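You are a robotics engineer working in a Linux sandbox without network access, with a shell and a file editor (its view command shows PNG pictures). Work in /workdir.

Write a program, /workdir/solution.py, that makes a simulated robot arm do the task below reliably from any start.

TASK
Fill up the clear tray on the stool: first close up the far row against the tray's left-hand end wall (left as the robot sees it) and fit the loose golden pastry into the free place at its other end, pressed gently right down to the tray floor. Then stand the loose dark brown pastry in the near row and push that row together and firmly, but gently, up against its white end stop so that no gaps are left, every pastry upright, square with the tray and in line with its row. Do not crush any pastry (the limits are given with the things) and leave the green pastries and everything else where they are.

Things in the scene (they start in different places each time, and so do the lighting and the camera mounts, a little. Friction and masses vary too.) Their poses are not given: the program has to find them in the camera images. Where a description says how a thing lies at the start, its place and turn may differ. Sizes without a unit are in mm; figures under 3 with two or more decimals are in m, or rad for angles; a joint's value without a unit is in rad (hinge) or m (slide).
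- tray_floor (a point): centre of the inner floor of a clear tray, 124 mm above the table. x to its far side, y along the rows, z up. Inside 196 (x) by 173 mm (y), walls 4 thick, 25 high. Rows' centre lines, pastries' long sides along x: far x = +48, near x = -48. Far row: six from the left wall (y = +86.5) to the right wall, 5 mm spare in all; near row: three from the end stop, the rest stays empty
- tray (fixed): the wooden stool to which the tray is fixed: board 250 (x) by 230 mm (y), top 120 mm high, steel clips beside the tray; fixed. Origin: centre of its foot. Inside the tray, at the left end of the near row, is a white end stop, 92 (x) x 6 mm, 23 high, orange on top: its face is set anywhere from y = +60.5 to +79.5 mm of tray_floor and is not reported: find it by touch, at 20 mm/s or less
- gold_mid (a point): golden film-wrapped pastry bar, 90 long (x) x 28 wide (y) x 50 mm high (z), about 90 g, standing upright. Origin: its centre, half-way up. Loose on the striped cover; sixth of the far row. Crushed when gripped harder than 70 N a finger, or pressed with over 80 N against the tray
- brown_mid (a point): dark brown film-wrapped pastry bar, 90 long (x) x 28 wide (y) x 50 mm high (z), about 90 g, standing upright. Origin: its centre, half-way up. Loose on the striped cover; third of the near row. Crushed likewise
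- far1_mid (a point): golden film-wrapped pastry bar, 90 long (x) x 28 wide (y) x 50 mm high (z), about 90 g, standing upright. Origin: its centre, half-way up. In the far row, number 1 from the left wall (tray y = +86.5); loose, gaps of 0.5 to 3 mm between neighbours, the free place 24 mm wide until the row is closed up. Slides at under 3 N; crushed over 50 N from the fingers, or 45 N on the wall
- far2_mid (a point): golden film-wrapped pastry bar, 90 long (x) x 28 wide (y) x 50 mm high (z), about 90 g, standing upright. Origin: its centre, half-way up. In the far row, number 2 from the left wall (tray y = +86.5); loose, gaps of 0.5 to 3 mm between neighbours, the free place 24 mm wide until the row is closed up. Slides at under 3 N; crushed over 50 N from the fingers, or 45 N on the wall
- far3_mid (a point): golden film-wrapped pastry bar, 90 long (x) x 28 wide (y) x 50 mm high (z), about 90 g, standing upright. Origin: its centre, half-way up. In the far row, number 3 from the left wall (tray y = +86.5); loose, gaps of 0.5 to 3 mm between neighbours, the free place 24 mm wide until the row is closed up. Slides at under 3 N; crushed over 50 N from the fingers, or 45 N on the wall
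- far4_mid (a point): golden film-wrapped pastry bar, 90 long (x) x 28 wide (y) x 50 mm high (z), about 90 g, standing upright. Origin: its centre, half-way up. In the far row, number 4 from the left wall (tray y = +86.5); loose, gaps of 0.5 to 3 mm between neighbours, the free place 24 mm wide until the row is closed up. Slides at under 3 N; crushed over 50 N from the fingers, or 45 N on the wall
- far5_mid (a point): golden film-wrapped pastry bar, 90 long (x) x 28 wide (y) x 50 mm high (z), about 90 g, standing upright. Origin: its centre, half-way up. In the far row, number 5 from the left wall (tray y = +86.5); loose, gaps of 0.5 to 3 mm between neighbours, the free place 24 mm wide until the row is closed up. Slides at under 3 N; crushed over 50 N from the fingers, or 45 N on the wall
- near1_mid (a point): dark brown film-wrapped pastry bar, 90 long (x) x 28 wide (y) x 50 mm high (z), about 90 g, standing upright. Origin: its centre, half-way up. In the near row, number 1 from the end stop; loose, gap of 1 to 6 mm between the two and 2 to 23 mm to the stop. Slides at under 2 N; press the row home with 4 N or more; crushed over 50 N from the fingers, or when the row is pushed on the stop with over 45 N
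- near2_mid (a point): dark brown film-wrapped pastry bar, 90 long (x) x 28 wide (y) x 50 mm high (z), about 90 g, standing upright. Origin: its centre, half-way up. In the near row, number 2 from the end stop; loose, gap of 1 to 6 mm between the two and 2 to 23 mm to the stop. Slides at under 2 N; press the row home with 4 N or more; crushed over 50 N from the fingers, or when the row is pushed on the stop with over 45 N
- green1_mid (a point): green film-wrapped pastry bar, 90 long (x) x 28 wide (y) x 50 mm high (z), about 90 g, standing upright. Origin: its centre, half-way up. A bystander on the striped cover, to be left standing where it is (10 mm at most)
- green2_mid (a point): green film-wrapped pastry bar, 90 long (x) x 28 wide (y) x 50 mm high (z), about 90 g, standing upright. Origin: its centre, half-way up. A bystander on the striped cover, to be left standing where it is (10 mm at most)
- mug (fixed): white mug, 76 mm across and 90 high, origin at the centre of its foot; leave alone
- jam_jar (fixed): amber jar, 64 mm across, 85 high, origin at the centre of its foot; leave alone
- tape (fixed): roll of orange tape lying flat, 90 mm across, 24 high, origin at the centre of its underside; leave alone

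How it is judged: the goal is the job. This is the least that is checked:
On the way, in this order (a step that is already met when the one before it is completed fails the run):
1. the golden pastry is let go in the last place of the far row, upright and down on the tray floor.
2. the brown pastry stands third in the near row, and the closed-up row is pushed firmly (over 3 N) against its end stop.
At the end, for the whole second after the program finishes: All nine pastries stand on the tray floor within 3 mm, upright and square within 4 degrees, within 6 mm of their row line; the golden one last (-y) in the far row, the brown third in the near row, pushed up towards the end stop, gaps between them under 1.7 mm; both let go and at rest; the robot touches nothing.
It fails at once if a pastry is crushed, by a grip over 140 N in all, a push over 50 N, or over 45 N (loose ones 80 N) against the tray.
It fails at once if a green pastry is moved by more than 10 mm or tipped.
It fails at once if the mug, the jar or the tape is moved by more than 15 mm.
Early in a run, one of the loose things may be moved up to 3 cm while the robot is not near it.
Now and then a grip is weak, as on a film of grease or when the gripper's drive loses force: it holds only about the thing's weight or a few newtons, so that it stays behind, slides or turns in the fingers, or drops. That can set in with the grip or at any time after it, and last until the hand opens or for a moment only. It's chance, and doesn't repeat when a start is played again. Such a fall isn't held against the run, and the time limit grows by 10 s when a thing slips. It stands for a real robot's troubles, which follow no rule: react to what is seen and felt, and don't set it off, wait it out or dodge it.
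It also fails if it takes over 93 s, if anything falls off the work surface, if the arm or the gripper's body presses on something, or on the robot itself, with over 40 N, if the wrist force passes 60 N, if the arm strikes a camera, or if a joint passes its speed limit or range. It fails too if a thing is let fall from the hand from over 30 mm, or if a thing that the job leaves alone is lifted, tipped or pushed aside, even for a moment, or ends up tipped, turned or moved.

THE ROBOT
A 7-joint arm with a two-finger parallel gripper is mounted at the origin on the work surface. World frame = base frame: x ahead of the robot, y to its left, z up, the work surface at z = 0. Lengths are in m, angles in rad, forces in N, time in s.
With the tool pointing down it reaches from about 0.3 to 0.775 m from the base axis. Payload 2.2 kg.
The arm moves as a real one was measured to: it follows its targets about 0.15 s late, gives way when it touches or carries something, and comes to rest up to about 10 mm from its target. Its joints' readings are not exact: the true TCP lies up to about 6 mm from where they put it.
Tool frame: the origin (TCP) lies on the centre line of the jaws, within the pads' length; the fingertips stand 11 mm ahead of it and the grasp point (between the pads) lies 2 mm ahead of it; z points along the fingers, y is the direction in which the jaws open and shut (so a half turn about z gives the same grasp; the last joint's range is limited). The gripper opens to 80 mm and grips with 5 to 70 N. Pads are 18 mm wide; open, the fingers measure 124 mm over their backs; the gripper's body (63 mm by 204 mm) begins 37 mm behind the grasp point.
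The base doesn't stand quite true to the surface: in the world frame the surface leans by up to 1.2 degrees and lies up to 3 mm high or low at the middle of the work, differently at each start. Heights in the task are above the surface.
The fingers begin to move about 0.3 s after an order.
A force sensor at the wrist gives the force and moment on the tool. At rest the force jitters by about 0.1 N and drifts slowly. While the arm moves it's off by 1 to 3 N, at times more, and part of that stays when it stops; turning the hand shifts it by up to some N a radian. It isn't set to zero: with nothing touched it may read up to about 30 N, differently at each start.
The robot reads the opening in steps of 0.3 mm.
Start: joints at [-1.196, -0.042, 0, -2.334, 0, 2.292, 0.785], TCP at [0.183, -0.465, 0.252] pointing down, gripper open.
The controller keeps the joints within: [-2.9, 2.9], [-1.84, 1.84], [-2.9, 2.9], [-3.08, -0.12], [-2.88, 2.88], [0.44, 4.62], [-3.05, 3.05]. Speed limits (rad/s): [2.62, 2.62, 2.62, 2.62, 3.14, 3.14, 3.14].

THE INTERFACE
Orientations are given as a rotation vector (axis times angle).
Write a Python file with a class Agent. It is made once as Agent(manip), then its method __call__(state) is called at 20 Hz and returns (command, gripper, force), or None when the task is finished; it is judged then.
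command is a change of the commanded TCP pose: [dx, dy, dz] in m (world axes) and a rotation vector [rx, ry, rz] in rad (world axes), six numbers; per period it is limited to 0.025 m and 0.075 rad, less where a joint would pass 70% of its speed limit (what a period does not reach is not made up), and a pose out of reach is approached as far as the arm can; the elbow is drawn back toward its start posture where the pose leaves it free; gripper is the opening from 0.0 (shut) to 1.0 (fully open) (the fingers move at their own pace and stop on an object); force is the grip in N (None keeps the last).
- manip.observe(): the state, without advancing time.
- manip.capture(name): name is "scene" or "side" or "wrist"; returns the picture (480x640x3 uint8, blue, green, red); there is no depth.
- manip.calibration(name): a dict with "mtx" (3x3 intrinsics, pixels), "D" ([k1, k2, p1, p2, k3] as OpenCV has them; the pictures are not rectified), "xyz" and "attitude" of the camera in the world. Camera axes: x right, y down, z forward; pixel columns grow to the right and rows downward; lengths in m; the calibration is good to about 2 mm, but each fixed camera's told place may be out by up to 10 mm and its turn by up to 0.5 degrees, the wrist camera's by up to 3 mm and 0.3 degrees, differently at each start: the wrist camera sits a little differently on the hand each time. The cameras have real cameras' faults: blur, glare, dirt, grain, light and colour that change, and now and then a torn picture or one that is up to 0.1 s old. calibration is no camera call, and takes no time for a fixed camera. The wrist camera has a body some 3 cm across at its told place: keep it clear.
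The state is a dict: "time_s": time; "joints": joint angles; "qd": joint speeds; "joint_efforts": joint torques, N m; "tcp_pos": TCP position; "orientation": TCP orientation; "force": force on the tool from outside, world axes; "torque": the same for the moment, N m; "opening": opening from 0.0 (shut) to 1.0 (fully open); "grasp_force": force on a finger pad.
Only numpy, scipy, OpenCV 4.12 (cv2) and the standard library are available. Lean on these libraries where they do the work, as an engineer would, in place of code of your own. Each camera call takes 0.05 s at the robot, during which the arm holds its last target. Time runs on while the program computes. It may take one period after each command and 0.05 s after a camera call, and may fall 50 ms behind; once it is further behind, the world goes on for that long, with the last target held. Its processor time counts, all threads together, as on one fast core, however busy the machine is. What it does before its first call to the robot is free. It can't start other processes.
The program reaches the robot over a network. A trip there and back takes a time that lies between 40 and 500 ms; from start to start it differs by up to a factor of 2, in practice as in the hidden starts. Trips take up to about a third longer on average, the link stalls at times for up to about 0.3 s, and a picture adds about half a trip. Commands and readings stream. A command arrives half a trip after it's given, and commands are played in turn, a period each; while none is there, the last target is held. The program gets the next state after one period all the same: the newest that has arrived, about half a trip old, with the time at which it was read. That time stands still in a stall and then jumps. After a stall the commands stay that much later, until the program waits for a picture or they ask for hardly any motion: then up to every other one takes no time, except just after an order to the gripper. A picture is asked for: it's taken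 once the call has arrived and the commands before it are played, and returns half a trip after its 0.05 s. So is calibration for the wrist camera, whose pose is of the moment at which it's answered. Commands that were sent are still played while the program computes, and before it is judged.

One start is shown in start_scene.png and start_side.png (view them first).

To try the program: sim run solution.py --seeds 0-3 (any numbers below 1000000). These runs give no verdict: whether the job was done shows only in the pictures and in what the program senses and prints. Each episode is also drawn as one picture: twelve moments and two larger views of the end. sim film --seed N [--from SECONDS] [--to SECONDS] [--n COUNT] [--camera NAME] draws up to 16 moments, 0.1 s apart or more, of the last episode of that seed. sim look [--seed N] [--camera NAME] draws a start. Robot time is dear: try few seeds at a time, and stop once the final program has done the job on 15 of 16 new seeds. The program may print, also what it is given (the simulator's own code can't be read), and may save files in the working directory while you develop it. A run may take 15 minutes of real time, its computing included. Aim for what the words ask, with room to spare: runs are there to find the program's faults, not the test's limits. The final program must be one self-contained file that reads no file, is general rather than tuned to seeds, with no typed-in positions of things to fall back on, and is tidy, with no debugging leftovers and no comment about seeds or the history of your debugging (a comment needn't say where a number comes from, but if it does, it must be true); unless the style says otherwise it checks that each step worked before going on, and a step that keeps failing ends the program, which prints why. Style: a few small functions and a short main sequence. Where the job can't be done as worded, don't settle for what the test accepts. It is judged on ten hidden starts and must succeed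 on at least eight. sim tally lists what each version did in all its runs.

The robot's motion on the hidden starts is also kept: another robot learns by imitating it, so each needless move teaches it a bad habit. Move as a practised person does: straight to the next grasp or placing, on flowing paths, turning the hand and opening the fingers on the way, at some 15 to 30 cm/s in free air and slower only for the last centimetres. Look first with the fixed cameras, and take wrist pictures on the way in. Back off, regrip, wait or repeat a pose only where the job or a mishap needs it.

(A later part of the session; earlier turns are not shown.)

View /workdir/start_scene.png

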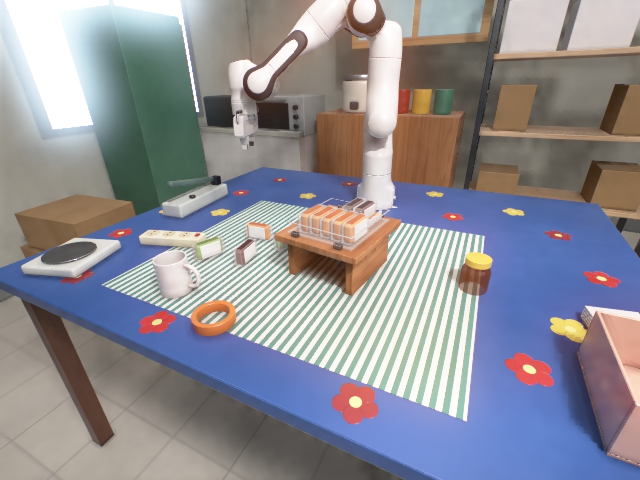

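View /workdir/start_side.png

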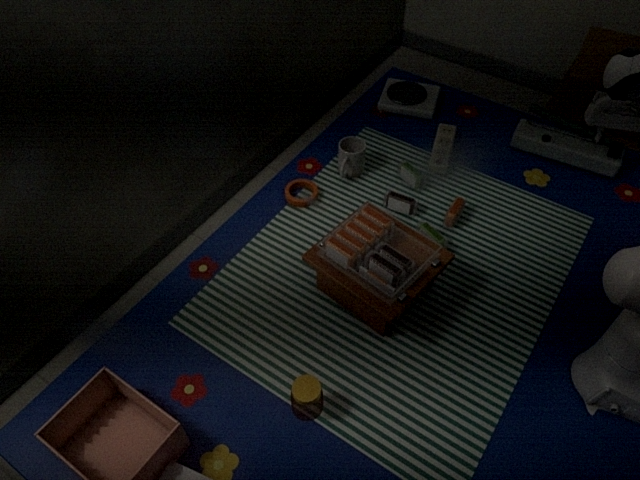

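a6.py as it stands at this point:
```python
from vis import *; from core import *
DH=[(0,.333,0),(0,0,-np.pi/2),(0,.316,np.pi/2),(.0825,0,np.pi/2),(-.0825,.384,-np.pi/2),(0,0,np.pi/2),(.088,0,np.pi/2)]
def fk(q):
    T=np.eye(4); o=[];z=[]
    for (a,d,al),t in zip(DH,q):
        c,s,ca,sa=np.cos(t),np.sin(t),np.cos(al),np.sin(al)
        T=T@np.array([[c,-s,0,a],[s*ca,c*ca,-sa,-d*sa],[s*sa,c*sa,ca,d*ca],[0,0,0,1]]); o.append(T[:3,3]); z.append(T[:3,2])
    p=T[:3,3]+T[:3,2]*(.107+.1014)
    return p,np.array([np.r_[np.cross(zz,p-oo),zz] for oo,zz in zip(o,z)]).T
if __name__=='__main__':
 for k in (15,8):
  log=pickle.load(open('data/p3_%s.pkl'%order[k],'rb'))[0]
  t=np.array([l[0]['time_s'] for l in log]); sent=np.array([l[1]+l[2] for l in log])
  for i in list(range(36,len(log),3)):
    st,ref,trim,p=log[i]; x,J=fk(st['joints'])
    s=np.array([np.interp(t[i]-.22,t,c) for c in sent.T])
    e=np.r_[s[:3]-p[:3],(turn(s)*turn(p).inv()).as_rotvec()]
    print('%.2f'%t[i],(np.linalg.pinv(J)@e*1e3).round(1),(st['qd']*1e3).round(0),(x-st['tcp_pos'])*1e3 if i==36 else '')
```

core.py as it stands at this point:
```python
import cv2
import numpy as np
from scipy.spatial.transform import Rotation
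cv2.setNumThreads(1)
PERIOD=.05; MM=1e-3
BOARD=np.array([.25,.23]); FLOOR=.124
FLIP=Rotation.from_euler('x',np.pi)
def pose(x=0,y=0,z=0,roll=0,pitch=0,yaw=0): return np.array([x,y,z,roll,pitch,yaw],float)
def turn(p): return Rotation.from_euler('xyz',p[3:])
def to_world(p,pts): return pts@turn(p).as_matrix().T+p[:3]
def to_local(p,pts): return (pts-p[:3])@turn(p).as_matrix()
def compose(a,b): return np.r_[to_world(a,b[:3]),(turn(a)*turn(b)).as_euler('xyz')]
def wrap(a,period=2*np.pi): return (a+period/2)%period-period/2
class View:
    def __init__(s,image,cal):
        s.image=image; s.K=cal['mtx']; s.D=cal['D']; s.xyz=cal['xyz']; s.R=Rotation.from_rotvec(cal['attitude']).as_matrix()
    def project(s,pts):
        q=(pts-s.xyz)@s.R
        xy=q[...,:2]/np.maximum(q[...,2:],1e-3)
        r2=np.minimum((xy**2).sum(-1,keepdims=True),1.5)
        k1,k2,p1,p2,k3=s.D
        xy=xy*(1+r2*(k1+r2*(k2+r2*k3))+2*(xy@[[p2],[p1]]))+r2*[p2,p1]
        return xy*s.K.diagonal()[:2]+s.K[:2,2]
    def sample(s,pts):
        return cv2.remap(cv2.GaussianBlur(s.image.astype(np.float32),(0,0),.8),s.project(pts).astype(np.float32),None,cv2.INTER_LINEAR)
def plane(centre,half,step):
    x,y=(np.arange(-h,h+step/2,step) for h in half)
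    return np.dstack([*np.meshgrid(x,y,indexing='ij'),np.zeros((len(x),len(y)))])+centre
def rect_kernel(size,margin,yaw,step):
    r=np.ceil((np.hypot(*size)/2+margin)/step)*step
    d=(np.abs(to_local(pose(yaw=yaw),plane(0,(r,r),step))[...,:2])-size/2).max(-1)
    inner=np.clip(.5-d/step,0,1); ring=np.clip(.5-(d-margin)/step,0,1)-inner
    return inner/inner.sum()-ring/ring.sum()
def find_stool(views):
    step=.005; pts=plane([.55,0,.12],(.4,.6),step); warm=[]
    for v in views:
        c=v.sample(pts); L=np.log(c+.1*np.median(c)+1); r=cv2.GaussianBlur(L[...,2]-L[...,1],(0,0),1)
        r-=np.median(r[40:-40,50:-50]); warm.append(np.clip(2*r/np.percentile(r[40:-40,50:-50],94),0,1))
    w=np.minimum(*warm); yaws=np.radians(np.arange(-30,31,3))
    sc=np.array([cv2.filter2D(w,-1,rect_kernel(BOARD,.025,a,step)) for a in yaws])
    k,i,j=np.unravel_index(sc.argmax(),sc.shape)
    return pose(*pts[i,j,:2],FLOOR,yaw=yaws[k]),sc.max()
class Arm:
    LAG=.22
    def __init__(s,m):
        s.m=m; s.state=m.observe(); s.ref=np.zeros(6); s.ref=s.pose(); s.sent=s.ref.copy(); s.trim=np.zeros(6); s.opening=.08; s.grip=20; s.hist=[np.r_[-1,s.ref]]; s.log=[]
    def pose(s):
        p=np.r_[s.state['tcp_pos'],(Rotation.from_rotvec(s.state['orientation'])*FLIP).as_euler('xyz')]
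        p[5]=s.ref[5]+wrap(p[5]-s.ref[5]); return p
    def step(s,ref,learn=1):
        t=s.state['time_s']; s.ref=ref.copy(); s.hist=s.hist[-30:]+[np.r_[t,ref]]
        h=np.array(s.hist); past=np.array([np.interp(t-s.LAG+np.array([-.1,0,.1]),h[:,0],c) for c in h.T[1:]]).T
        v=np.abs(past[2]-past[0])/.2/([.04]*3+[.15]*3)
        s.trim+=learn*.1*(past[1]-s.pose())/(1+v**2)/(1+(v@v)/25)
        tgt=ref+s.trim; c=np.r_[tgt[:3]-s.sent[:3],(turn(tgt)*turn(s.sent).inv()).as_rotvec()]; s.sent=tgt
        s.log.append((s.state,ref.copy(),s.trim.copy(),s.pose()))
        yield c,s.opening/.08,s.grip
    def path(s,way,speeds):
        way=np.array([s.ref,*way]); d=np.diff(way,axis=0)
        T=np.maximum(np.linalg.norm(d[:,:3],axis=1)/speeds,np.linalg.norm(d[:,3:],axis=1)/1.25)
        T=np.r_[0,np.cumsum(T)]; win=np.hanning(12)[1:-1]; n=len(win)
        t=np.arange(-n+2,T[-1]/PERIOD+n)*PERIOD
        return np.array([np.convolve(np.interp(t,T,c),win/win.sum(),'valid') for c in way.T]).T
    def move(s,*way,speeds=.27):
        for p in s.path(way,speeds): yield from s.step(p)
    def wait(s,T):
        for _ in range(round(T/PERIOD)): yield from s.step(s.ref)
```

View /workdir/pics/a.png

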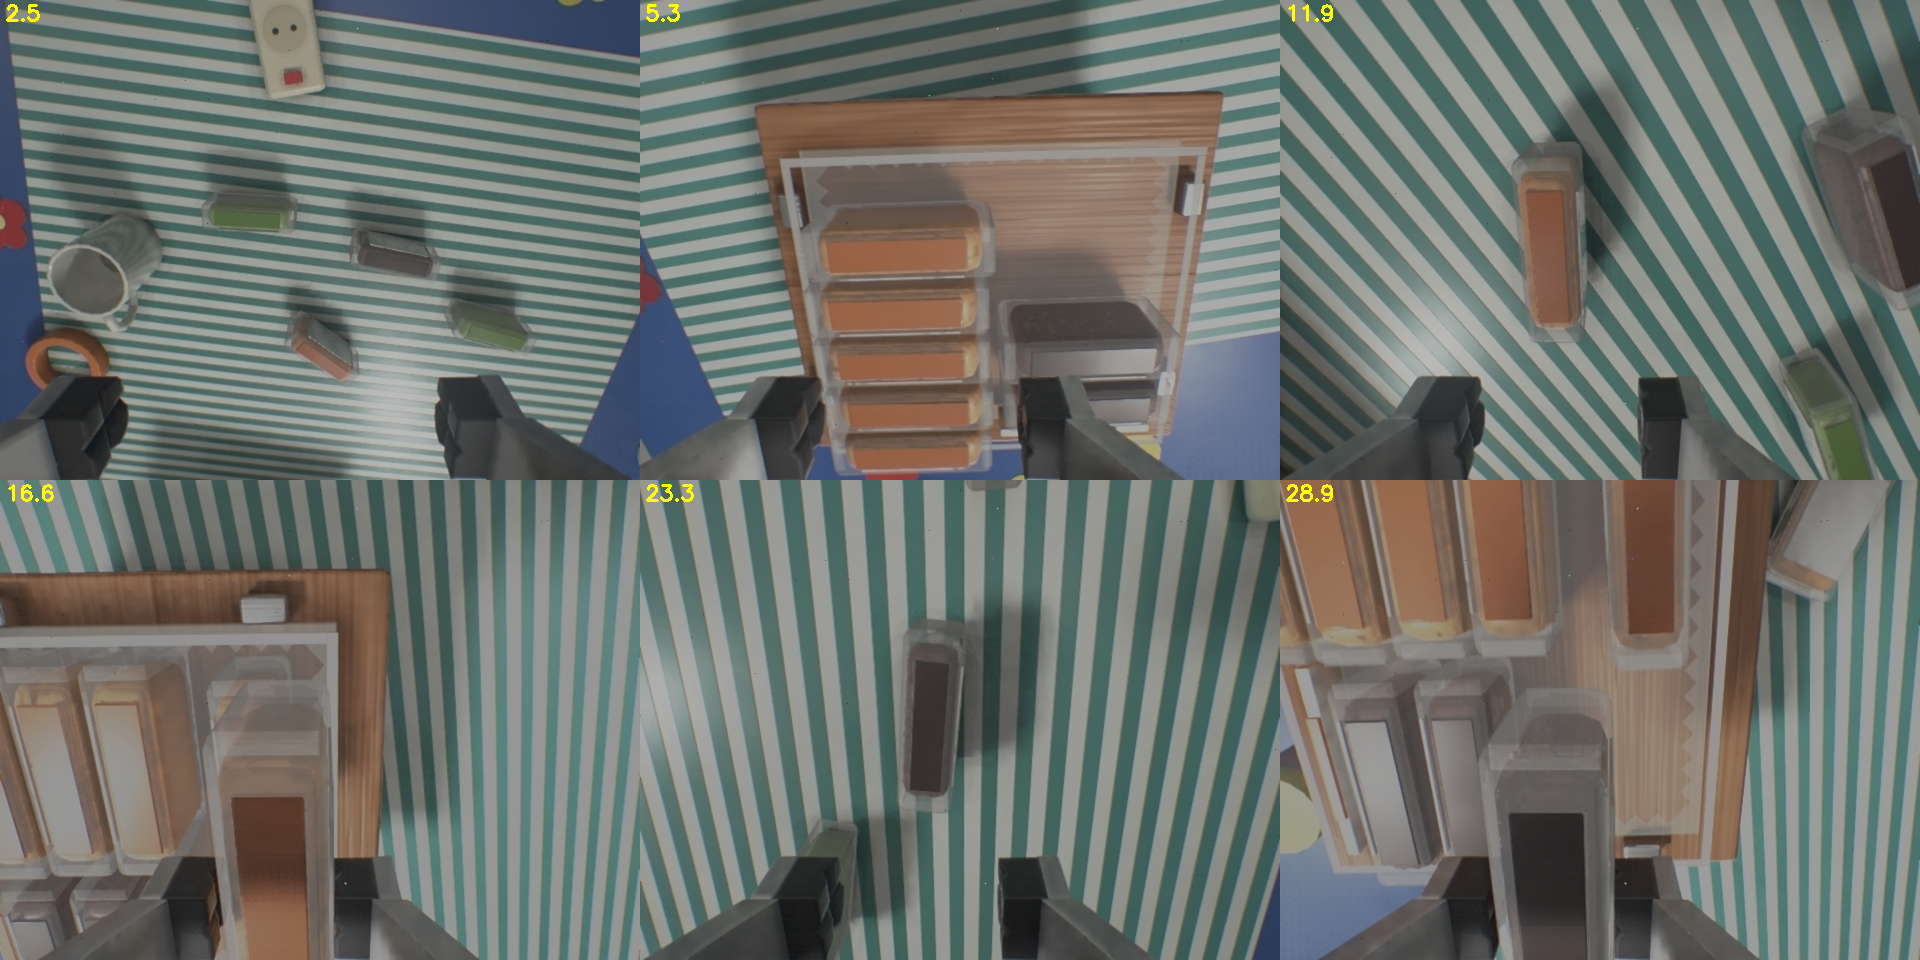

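```bash
cd /workdir; cat > id.py <<'E'
from a6 import *
from scipy.optimize import least_squares
from scipy.ndimage import gaussian_filter1d
import sys
runs=[]
for f in glob.glob('data/p3_*'):
    log=pickle.load(open(f,'rb'))[0]; runs.append(([l[0] for l in log],np.array([l[1]+l[2] for l in log]),np.array([l[3] for l in log]),lambda t:t>0))
log=pickle.load(open('data/r_1.2179.pkl','rb'))[0]
runs+=[([l[0] for l in log],np.array([l[1]+l[2] for l in log]),np.array([l[3] for l in log]),lambda t:(t<8)|((t>10.5)&(t<17.2))|((t>22)&(t<29.5)))]*3
def build(delay):
    E=[];Js=[];V=[];A=[]
    for sts,sent,P,ok in runs:
        t=np.array([s['time_s'] for s in sts]); qd=np.array([s['qd'] for s in sts]); acc=np.gradient(qd,axis=0)/.05
        for i in range(8,len(t)-3):
            if not ok(t[i]) or abs(t[i+1]-t[i-5]-.3)>.02: continue
            s=np.array([np.interp(t[i]-delay,t,c) for c in sent.T])
            E.append(np.r_[s[:3]-P[i,:3],(turn(s)*turn(P[i]).inv()).as_rotvec()]); Js.append(fk(sts[i]['joints'])[1]); V.append(qd[i]); A.append(acc[i])
    return map(np.array,(E,Js,V,A))
W=np.array([1,1,1,.15,.15,.15])*1e3
for delay in (.06,.09,.12):
    E,J,V,A=build(delay); Jt=J.transpose(0,2,1)
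    def pred(x):
        Kq=np.diag(np.array([40,30,50,25,35,25,10.])); Kx=np.diag(np.repeat(x[:2],3)); K=Kq+Jt@Kx@J
        v=(J@V[...,None]); a=J@A[...,None]
        tau=(x[2:9]*np.tanh(V/.02)+x[9:16]*V+x[18:25]*A)[...,None]+Jt@(np.repeat(x[16:18],3)[:,None]*v+np.repeat([x[25],0],3)[:,None]*a)
        return (J@np.linalg.solve(K,tau))[...,0]
    x0=np.r_[750,15,1,2,1,1,.8,.8,.4,4,6,5,5,3,2,1,37,2,np.zeros(8)]
    o=least_squares(lambda x:np.r_[((pred(x)-E)*W).ravel(),(x-x0)/(abs(x0)+1)*3],x0,loss='soft_l1',x_scale=abs(x0)+1)
    r=pred(o.x)-E; print(delay,len(E),'rms',r.std(0)*1e3,'\n K',o.x[:2],'f',o.x[2:9],'d',o.x[9:16],o.x[16:18],'m',o.x[18:])
E
python3 id.py
```

```text
0.06 2020 rms [ 3.29  8.71  4.16 10.26  8.62  7.51] 
 K [166.12   0.54] f [0.31 0.65 0.08 0.3  0.57 0.92 0.18] d [11.2   6.34 14.17  8.19  6.21  4.05  1.99] [16.86  0.29] m [1.07 0.68 0.44 0.45 0.51 0.47 0.17 1.73]
0.09 2020 rms [2.89 8.55 3.91 9.63 8.01 6.53] 
 K [155.15   0.89] f [0.29 0.59 0.12 0.28 0.59 0.91 0.18] d [ 9.85  5.87 11.6   7.45  5.19  3.53  1.71] [11.16  0.34] m [0.83 0.55 0.15 0.32 0.37 0.39 0.12 1.36]
0.12 2020 rms [2.59 8.5  3.83 9.06 7.55 6.08] 
 K [145.06   1.11] f [0.26 0.53 0.15 0.26 0.62 0.9  0.18] d [8.57 5.33 9.47 6.71 4.11 2.97 1.42] [6.04 0.35] m [ 0.62  0.45 -0.01  0.21  0.23  0.31  0.08  1.02]
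```

```bash
cd /workdir; cat > id2.py <<'E'
exec(open('id.py').read().split('def build')[0]); runs=runs[:-2]
E=[];Js=[];V=[];A=[];R=[];U=[];T=[]
for k,(sts,sent,P,ok) in enumerate(runs):
    t=np.array([s['time_s'] for s in sts]); qd=np.array([s['qd'] for s in sts]); acc=np.gradient(qd,axis=0)/.05
    print(k,np.unique(np.diff(t).round(2),return_counts=True))
    for i in range(8,len(t)-3):
        if not ok(t[i]) or np.abs(np.diff(t[i-7:i+2])-.05).max()>.02: continue
        f=lambda d:(lambda s:np.r_[s[:3]-P[i,:3],(turn(s)*turn(P[i]).inv()).as_rotvec()])(np.array([np.interp(t[i]-d,t,c) for c in sent.T]))
        E.append(f(.1)); U.append((f(.125)-f(.075))/.05); Js.append(fk(sts[i]['joints'])[1]); V.append(qd[i]); A.append(acc[i]); R.append(k); T.append(t[i])
E,J,V,A,R,U,T=map(np.array,(E,Js,V,A,R,U,T)); Jt=J.transpose(0,2,1)
W=np.array([1,1,1,.15,.15,.15])*1e3
def pred(x):
    Kq=np.diag(np.array([40,30,50,25,35,25,10.])); Kx=np.diag(np.repeat(x[:2],3)); K=Kq+Jt@Kx@J
    v=(J@V[...,None]); a=J@A[...,None]
    tau=(x[2:9]*np.tanh(V/.02)+x[9:16]*V+x[18:25]*A)[...,None]+Jt@(np.repeat(x[16:18],3)[:,None]*v+np.repeat([x[25],0],3)[:,None]*a)
    return (J@np.linalg.solve(K,tau))[...,0]-U*x[26:][R][:,None]
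x0=np.r_[750,15,1,2,1,1,.8,.8,.4,4,6,5,5,3,2,1,37,2,np.zeros(8),np.zeros(len(runs))]
o=least_squares(lambda x:np.r_[((pred(x)-E)*W).ravel(),(x-x0)/(abs(x0)+1)*3],x0,loss='soft_l1',x_scale=abs(x0)+1)
r=pred(o.x)-E; print(len(E),'rms',r.std(0)*1e3,np.median(abs(r),0)*1e3,'\n K',o.x[:2],'f',o.x[2:9],'d',o.x[9:16],o.x[16:18],'m',o.x[18:26],o.x[26:])
for i in np.nonzero(R==R.max())[0][:150:3]: print(T[i],E[i]*1e3,r[i]*1e3)
E
python3 id2.py
```

```text
0 (array([0.05, 0.21, 0.48]), array([135,   2,   1]))
1 (array([0.05, 0.21, 0.48]), array([137,   2,   1]))
2 (array([0.05, 0.25, 0.26, 0.57]), array([131,   1,   1,   1]))
3 (array([0.04, 0.05, 0.06, 0.21, 0.5 ]), array([31, 70, 34,  2,  1]))
4 (array([0.05, 0.21, 0.48]), array([131,   2,   1]))
5 (array([0.04, 0.05, 0.06, 0.25, 0.26, 0.58]), array([  7, 136,   7,   1,   1,   1]))
6 (array([0.05, 0.21, 0.48]), array([143,   2,   1]))
7 (array([0.05, 0.21, 0.48]), array([139,   2,   1]))
8 (array([0.  , 0.01, 0.02, 0.05, 0.17, 0.23, 0.24, 0.38, 0.47, 0.48]), array([  6,   1,   1, 685,   2,   2,   2,   1,   1,   1]))
1258 rms [2.18 5.85 2.5  8.48 7.39 4.87] [1.19 0.8  1.33 5.9  4.76 2.68] 
 K [115.46   0.09] f [0.16 0.34 0.14 0.15 0.58 0.82 0.13] d [6.85 4.72 6.94 5.85 2.92 2.51 1.08] [-0.    0.17] m [ 0.27  0.25 -0.26  0.1   0.05  0.2   0.01  0.61] [0.06 0.06 0.07 0.06 0.06 0.08 0.06 0.06 0.06]
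0.8333 [ 31.62  12.73  13.28   2.45   0.26 -34.03] [ -0.42  -5.55  -4.55 -10.56  -1.09   2.87]
0.9833 [ 31.8   16.36  17.37  14.5    3.97 -51.67] [ 2.3  -1.7  -3.16  8.03 12.09  0.03]
1.1333 [ 27.24  14.14  15.91  21.23   5.91 -59.21] [ 2.65 -1.36 -2.15  2.18 11.96 -1.46]
1.2833 [ 29.1   12.77  13.87  25.95   7.52 -59.87] [ 0.01 -0.68 -1.   -1.65 11.22 -0.87]
1.4333 [ 32.65  10.33  10.69  32.01  10.88 -59.08] [-1.06  0.45 -0.96 -2.35 10.21 -1.23]
1.5833 [ 34.38   7.78   8.56  35.87  16.76 -58.25] [-0.07 -0.31 -0.74 -1.28  6.24 -2.32]
1.7333 [ 35.03   6.78   9.09  33.34  24.02 -56.42] [ 1.23 -1.27 -0.7   3.82  0.24 -3.81]
1.8833 [ 35.22   6.17   9.9   25.65  32.75 -53.94] [ 2.61 -1.12 -0.31 12.35 -7.81 -5.91]
2.0333 [ 34.68   4.74   9.71  15.69  41.29 -51.13] [ 1.93 -1.93 -0.16  4.8  -3.21  4.15]
2.1833 [ 23.5   -0.34   5.79  10.24  43.99 -42.12] [ 1.39 -1.69 -0.07  2.34 -3.36  3.16]
2.3333 [  5.12  -6.46   1.45   4.47  39.8  -27.38] [ 1.58  0.5  -0.71  0.83 -1.92  2.08]
3.0 [ -6.04  38.58  -1.77 -30.92   7.08 -35.94] [ 2.52 -0.11 -2.45 12.33 13.15 -2.75]
3.15 [ -8.65  34.7   -0.92 -38.43 -21.23 -44.46] [ 3.77  0.32 -1.71 -0.66  6.07 -6.74]
3.3 [ -6.99  32.72  -3.34 -33.63 -36.19 -47.78] [ 1.1   0.69 -1.81 -5.   10.1  -4.06]
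3.45 [ -4.25  33.74  -4.03 -24.64 -42.01 -49.03] [ 0.62  0.05 -2.16 -9.94 11.62 -1.25]
3.6 [ -2.53  33.8   -3.15 -16.01 -44.08 -50.69] [  1.22  -0.29  -2.36 -13.61  11.18  -0.24]
3.75 [ -1.27  33.6   -2.61  -8.56 -43.45 -51.84] [  1.91  -0.67  -2.28 -14.64   9.34  -0.3 ]
3.9 [ -0.    33.63  -2.53  -3.22 -41.18 -52.39] [  2.69  -0.8   -2.37 -13.45   7.38  -0.38]
4.05 [  1.61  33.64  -2.81  -0.64 -37.83 -51.91] [  1.82  -0.72  -2.54 -10.44   6.13  -1.83]
4.2 [  5.15  33.79  -5.01   0.87 -32.12 -50.3 ] [-1.2  -0.59 -0.44 -6.94  1.99 -4.15]
4.35 [  9.38  33.9   -7.71  -1.22 -25.23 -47.64] [-1.21  0.   -1.72  4.33 -1.05 -6.97]
4.5 [ 13.64  34.37  -6.85  -8.18 -20.87 -44.37] [-0.69 -0.51 -1.01  1.02 -2.6   0.64]
4.65 [ 15.39  35.01  -6.67 -10.89 -17.64 -42.62] [ 0.73 -0.92 -0.11  4.29 -1.21  0.81]
4.8 [ 15.07  23.71  -5.05 -11.57 -15.75 -36.  ] [-1.12 -3.07  0.41 -0.26 13.46 -2.27]
4.95 [ 12.88   2.33  -0.78 -12.74 -13.64 -23.81] [-2.14  1.54 -0.9   0.14  9.93  2.03]
5.1 [  9.37  -0.25   1.28 -13.6  -10.61 -12.23] [-2.24 -0.56 -1.91 13.94 10.16  6.08]
6.0667 [ 11.17  -7.39 -27.27  49.14 -19.97  22.55] [ 0.37  1.14 -0.34 -1.04 -9.58 -1.71]
6.2167 [ 10.02  -4.58 -21.32  55.44 -28.84  21.02] [ 0.88 -1.82 -1.51 -7.87 -1.79 -4.28]
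6.3667 [  5.75   2.26 -10.36  41.64 -30.33  17.16] [ 0.87 -2.97 -2.6  -7.2   4.18 -4.92]
6.5167 [  2.97   5.12  -6.65  32.52 -29.79  13.64] [ 0.01 -2.45 -2.24 -4.71  5.04 -7.61]
6.6667 [  2.95   5.43  -8.2   29.98 -29.27  11.11] [-1.18 -2.78 -1.27 -3.16  5.04 -8.69]
6.8167 [  3.88   5.72  -8.08  25.17 -28.5    9.03] [-1.46 -1.83 -1.48 -2.24  5.6  -7.01]
6.9667 [  4.49   4.32  -7.91  20.42 -27.24   7.46] [-1.06 -1.48 -1.28 -2.84  5.42 -8.42]
7.1167 [  4.73   3.49  -7.59  17.37 -25.99   6.78] [-0.76 -1.57 -0.81 -4.2   4.7  -7.77]
7.2667 [  4.62   3.55  -4.23  15.67 -25.03   6.8 ] [ 0.2  -1.56 -0.82 -5.39  3.92 -7.69]
7.4167 [  4.32   3.62  -0.8   14.78 -23.81   7.04] [ -1.07  -1.93  -0.68  -6.07   6.83 -11.14]
7.5667 [  4.14   3.5   -0.3   14.44 -22.2    7.37] [ -3.7   -2.12   0.29  -9.29  19.87 -11.52]
7.7167 [  4.55   5.53   0.17  14.4  -21.27   7.55] [ -4.63  -3.1   -0.19  -9.99  22.04 -15.5 ]
7.8667 [  5.47   5.96   0.64  14.2  -20.35   6.09] [ -5.54  -3.09  -0.32 -10.14  23.16 -12.39]
10.5167 [-20.5  -37.37   0.12   9.5   12.13 177.01] [ -2.27  -2.31  -0.65 -23.56  11.65   4.44]
10.6667 [-21.03 -30.24  -0.28  11.07   0.47 196.84] [  0.92  -2.43  -2.85 -11.14  -3.7    8.39]
10.8167 [-17.97 -25.78  -6.49   7.67 -16.81 194.09] [-1.53 -0.93 -0.95 -5.08 12.97  8.76]
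10.9667 [-13.26 -28.06  -9.78   1.29 -39.22 193.3 ] [ 2.11  0.35 -0.32  6.91 -9.61  1.01]
11.1167 [-12.55 -31.91  -1.43  -7.93 -47.47 205.04] [ 2.62  0.03 -4.83  2.6  -0.91 10.69]
11.2667 [-13.64 -31.83   2.85 -11.62 -47.79 212.45] [ 2.34 -0.33 -3.27  3.45 -0.92 10.65]
11.4167 [-12.07 -25.57   2.   -13.01 -43.77 194.67] [ 1.93  0.9  -2.4   3.5  -1.05  4.62]
11.5667 [ -4.76  -5.39   3.7  -14.   -36.26 114.62] [ 1.33 -1.01 -2.78  6.1  -0.35  5.5 ]
11.7167 [ -1.55   3.55   5.92 -17.72 -33.47  52.52] [ 2.58 -0.91 -3.26  2.01 -0.05  6.73]
12.45 [  9.68   9.78 -27.77 -17.73 -22.15  -3.48] [-2.41 -1.57  1.07  2.26 -4.86  7.18]
12.6 [ 10.08   1.6  -25.25 -16.65 -20.75 -10.55] [-0.66 -0.35  0.09  0.14 -7.78  3.15]
```

```bash
cd /workdir; cat > id3.py <<'E'
exec(open('id2.py').read().split('def pred')[0].replace('print(k,','(k,'))
good=np.abs(E[:,:3]).max(1)<.06
Sg=np.tanh(V/.015)
def pred(x): return (J@(x[:7]*Sg+x[7:14]*V+x[14:21]*A+x[21:28])[...,None])[...,0]-U*np.r_[0,x[28:]][R][:,None]
mv=(np.abs(V[:,[1,3,5]])>.015).all(1)*1.+.2
x0=np.zeros(28+len(runs)-1)
o=least_squares(lambda x:np.r_[((pred(x)-E)*W*mv[:,None]).ravel(),x*30],x0,loss='soft_l1',x_scale=.01)
r=pred(o.x)-E; print(np.median(abs(r),0)*1e3,np.median(abs(r[mv>1]),0)*1e3); print((o.x[:28].reshape(4,7)*1e3).round(1),o.x[28:]*1e3)
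E
python3 id3.py
```

```text
[2.25 1.17 1.65 7.4  4.44 3.44] [2.02 1.38 1.5  6.56 4.27 2.45]
[[  0.7   3.8   0.8   0.9  15.4  19.2   9.3]
 [111.  184.2 106.9 181.9 132.7 210.2 168.2]
 [  9.3  14.1   5.4   9.5   8.8  16.4   7.8]
 [ -6.2  -0.7   8.9   1.6  -4.4   0.6  -3.4]] [ 8.12 23.84 14.12  9.46 30.05  9.37  9.39  7.49]
```

```bash
cd /workdir; cat > id3.py <<'E'
exec(open('id2.py').read().split('def pred')[0].replace('print(k,','(k,'))
Sg=np.tanh(V/.012)
def pred(x):
    K=np.diag(x[:7])+Jt@np.diag(np.repeat(x[7:9],3))@J
    tau=(x[9:16]*Sg+x[16:23]*V+x[23:30]*A+x[30:37])[...,None]+Jt@(np.repeat(x[37:39],3)[:,None]*(J@V[...,None]))
    return (J@np.linalg.solve(K,tau))[...,0]-U*x[39:][R][:,None]
mv=(np.abs(V[:,[1,3,5]])>.015).all(1)*1.+.2
x0=np.r_[40,30,50,25,35,25,10,400,5,.5,1,.5,.5,.8,.8,.4,4,6,5,5,3,2,1,np.zeros(14),10,1,np.zeros(len(runs))]
sc=np.r_[x0[:7]*.3,400,10,np.ones(7),np.ones(7)*5,np.ones(14),30,2,np.ones(len(runs))]
o=least_squares(lambda x:np.r_[((pred(x)-E)*W*mv[:,None]).ravel(),(x-x0)/sc*3],x0,loss='soft_l1',x_scale=sc)
x=o.x; r=pred(x)-E; print(np.median(abs(r),0)*1e3,np.median(abs(r[mv>1]),0)*1e3); print(x[:9],x[9:37].reshape(4,7),x[37:],sep='\n')
for k in range(len(runs)): m=(R==k)&(mv>1); print(np.median(r[m],0)*1e3,np.median(abs(r[m]),0)*1e3)
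E
python3 id3.py
```

```text
[0.87 0.73 0.69 5.59 3.42 2.03] [0.56 0.63 0.64 4.24 3.12 1.77]
[ 23.22  30.31  15.44   3.41  48.05  18.69  -0.49 138.19  -0.79]
[[ 0.2   0.63  0.19  0.15  1.03  0.6  -0.02]
 [ 4.88  4.39  2.82  1.6   3.98  1.72 -0.07]
 [ 0.92  0.44  0.07  0.11  0.27  0.07 -0.  ]
 [ 0.39 -0.34 -0.07  0.11  0.13  0.05 -0.  ]]
[ 3.71 -0.11  0.05  0.05  0.07  0.05  0.05  0.07  0.05  0.05  0.05]
[ 0.04 -0.31 -0.01 -1.31 -0.78 -0.58] [0.32 0.86 0.48 5.09 3.1  2.29]
[-0.01 -0.32 -0.12 -1.26 -0.23  0.13] [0.24 0.77 0.64 5.14 1.8  2.24]
[-0.2  -0.14 -0.11 -0.03  0.15 -0.4 ] [0.67 1.09 0.58 4.45 3.12 1.64]
[ 0.45 -0.37  0.14 -3.11  1.5  -0.45] [0.71 1.06 0.53 3.84 3.41 1.53]
[ 0.24 -0.44  0.11 -2.45  1.57 -0.9 ] [0.43 0.61 0.37 4.43 3.42 1.46]
[-0.21  0.01 -0.11  1.36  3.01  0.35] [0.48 0.45 0.53 4.62 3.23 1.8 ]
[-0.12 -0.08 -0.08  2.07  2.02 -0.82] [0.59 0.47 0.81 3.67 3.03 1.57]
[-0.12 -0.07 -0.16  1.16  1.25 -0.75] [0.46 0.34 0.78 3.59 2.65 1.44]
[ 0.21 -0.03  0.29  0.05 -0.29  1.03] [0.72 0.87 0.84 4.46 3.48 1.99]
```

```bash
cd /workdir; sed 's/s.trim+=learn\*.1/s.trim+=learn*0./' core.py > probe4.py; cat >> probe4.py <<'E'
import pickle
class Agent:
    def __init__(s,m): s.m=m; s.a=Arm(m); s.g=s.run()
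    def __call__(s,st): s.a.state=st; return next(s.g,None)
    def run(s):
        a=s.a; r=np.random.default_rng(0); a.opening=.04
        for c,z in (((.5,-.2),.13),((.6,.15),.23),((.47,.18),.23),((.63,-.2),.14),((.42,-.3),.13)):
            p=pose(*c,z+.12,yaw=r.uniform(-1.4,.8)); yield from a.move(p); yield from a.wait(.3)
            yield from a.move(p-pose(z=.06),p-pose(z=.11),speeds=np.array([.2,.05])); yield from a.wait(.3)
            yield from a.move(p,speeds=.18)
            yield from a.move(p-pose(z=.08),speeds=.1)
            yield from a.move(p+pose(0,.025,-.08),speeds=.025)
            yield from a.move(p+pose(.04,.0,-.06,roll=.08),speeds=.06)
            yield from a.move(p+pose(-.02,-.04,-.1,yaw=.7),speeds=.12)
            yield from a.move(p+pose(-.02,-.04,-.05,yaw=.7),speeds=.07)
        pickle.dump(a.log,open('data/id.pkl','wb'))
E
sim run probe4.py --seeds 0 | head -3
cat > id4.py <<'E'
exec(open('id.py').read().split('def build')[0]); runs=runs[:3]+runs[-1:]
log=pickle.load(open('data/id.pkl','rb')); runs=[([l[0] for l in log],np.array([l[1]+l[2] for l in log]),np.array([l[3] for l in log]),lambda t:t>0)]+runs
exec('E=[]'+open('id2.py').read().split('E=[]')[1].split('def pred')[0].replace('print(k,','(k,'))
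Sg=np.tanh(V/.012); mv=(np.abs(V[:,[1,3,5]])>.015).all(1)*1.+.1
def pred(x):
    K=np.diag(x[:7])+Jt@np.diag(np.repeat(x[7:9],3))@J
    tau=(x[9:16]*Sg+x[16:23]*V+x[23:30]*A+x[30:37])[...,None]+Jt@(np.repeat(x[37:39],3)[:,None]*(J@V[...,None]))
    return (J@np.linalg.solve(K,tau))[...,0]-U*x[39:][R][:,None]
x0=np.r_[40,30,50,25,35,25,10,400,5,.5,1,.5,.5,.8,.8,.4,4,6,5,5,3,2,1,np.zeros(14),10,1,np.zeros(len(runs))]
for nm,sc in (('free',np.r_[x0[:7]*.2,400,10,np.ones(7),np.ones(7)*5,np.ones(14),30,2,np.ones(len(runs))]),('Kq fixed',np.r_[x0[:7]*.001,400,10,np.ones(7),np.ones(7)*5,np.ones(14),30,2,np.ones(len(runs))])):
  o=least_squares(lambda x:np.r_[((pred(x)-E)*W*mv[:,None]).ravel(),(x-x0)/sc*3],x0,loss='soft_l1',x_scale=sc)
  x=o.x; r=pred(x)-E; print(nm,np.median(abs(r),0)*1e3,np.median(abs(r[mv>1]),0)*1e3); print(x[:9],x[9:37].reshape(4,7),x[37:],sep='\n')
def pred(x): return (J@(x[:7]*Sg+x[7:14]*V+x[14:21]*A+x[21:28])[...,None])[...,0]-U*x[28:][R][:,None]
o=least_squares(lambda x:np.r_[((pred(x)-E)*W*mv[:,None]).ravel(),x*30],np.zeros(28+len(runs)),loss='soft_l1',x_scale=.01)
r=pred(o.x)-E; print('joint',np.median(abs(r),0)*1e3,np.median(abs(r[mv>1]),0)*1e3); print((o.x[:28].reshape(4,7)*1e3).round(1),o.x[28:]*1e3)
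E
python3 id4.py
```

```text
seed 0: ran (59.45 s)
  peaks (forces smoothed over 0.04 s; joint_speed as a share of its limit): {'wrist_N': 1.85, 'joint_speed': 0.5}
seed 0 drawn, picture: /workdir/pics/film_34_0.png
free [1.18 0.98 1.28 5.86 4.27 4.54] [0.78 0.89 1.16 5.29 3.07 3.86]
[ 40.37  31.78  24.73  10.8   35.93  16.58  -0.29 134.02  -0.6 ]
[[ 0.43  0.65  0.12  0.22  0.83  0.49 -0.01]
 [ 6.51  5.15  4.81  3.08  4.    1.93 -0.04]
 [ 1.24  0.63  0.3   0.22  0.15  0.06 -0.  ]
 [ 0.13 -0.3   0.08  0.08  0.07  0.07 -0.  ]]
[ 5.95 -0.09  0.04  0.03  0.03  0.05  0.03]
Kq fixed [1.3  1.01 1.41 5.9  4.63 4.96] [0.89 0.94 1.27 5.36 3.28 4.  ]
[ 40.    30.    50.    25.    35.    25.    10.   169.64   5.04]
[[ 0.4   0.68  0.28  0.27  0.79  0.83  0.29]
 [ 6.95  5.2   8.59  6.03  3.92  3.34  1.29]
 [ 1.09  0.67  0.55  0.33  0.14  0.18  0.07]
 [ 0.22 -0.37 -0.    0.14  0.12  0.1  -0.02]]
[5.6  0.91 0.04 0.03 0.03 0.05 0.03]
joint [2.43 1.29 2.01 7.64 5.72 6.51] [1.8  1.2  2.06 7.71 4.37 5.2 ]
[[  1.5   4.3   0.2   1.2  15.1  17.8  13.7]
 [ 97.  163.7 113.6 168.2 162.4 195.9 151.9]
 [  7.7  12.7   3.5   7.4   9.2  13.5   5.9]
 [ -9.8  -1.4  11.9   0.4  -1.4   2.6  -0.8]] [27.56 15.63 17.13 31.26 16.08]
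```

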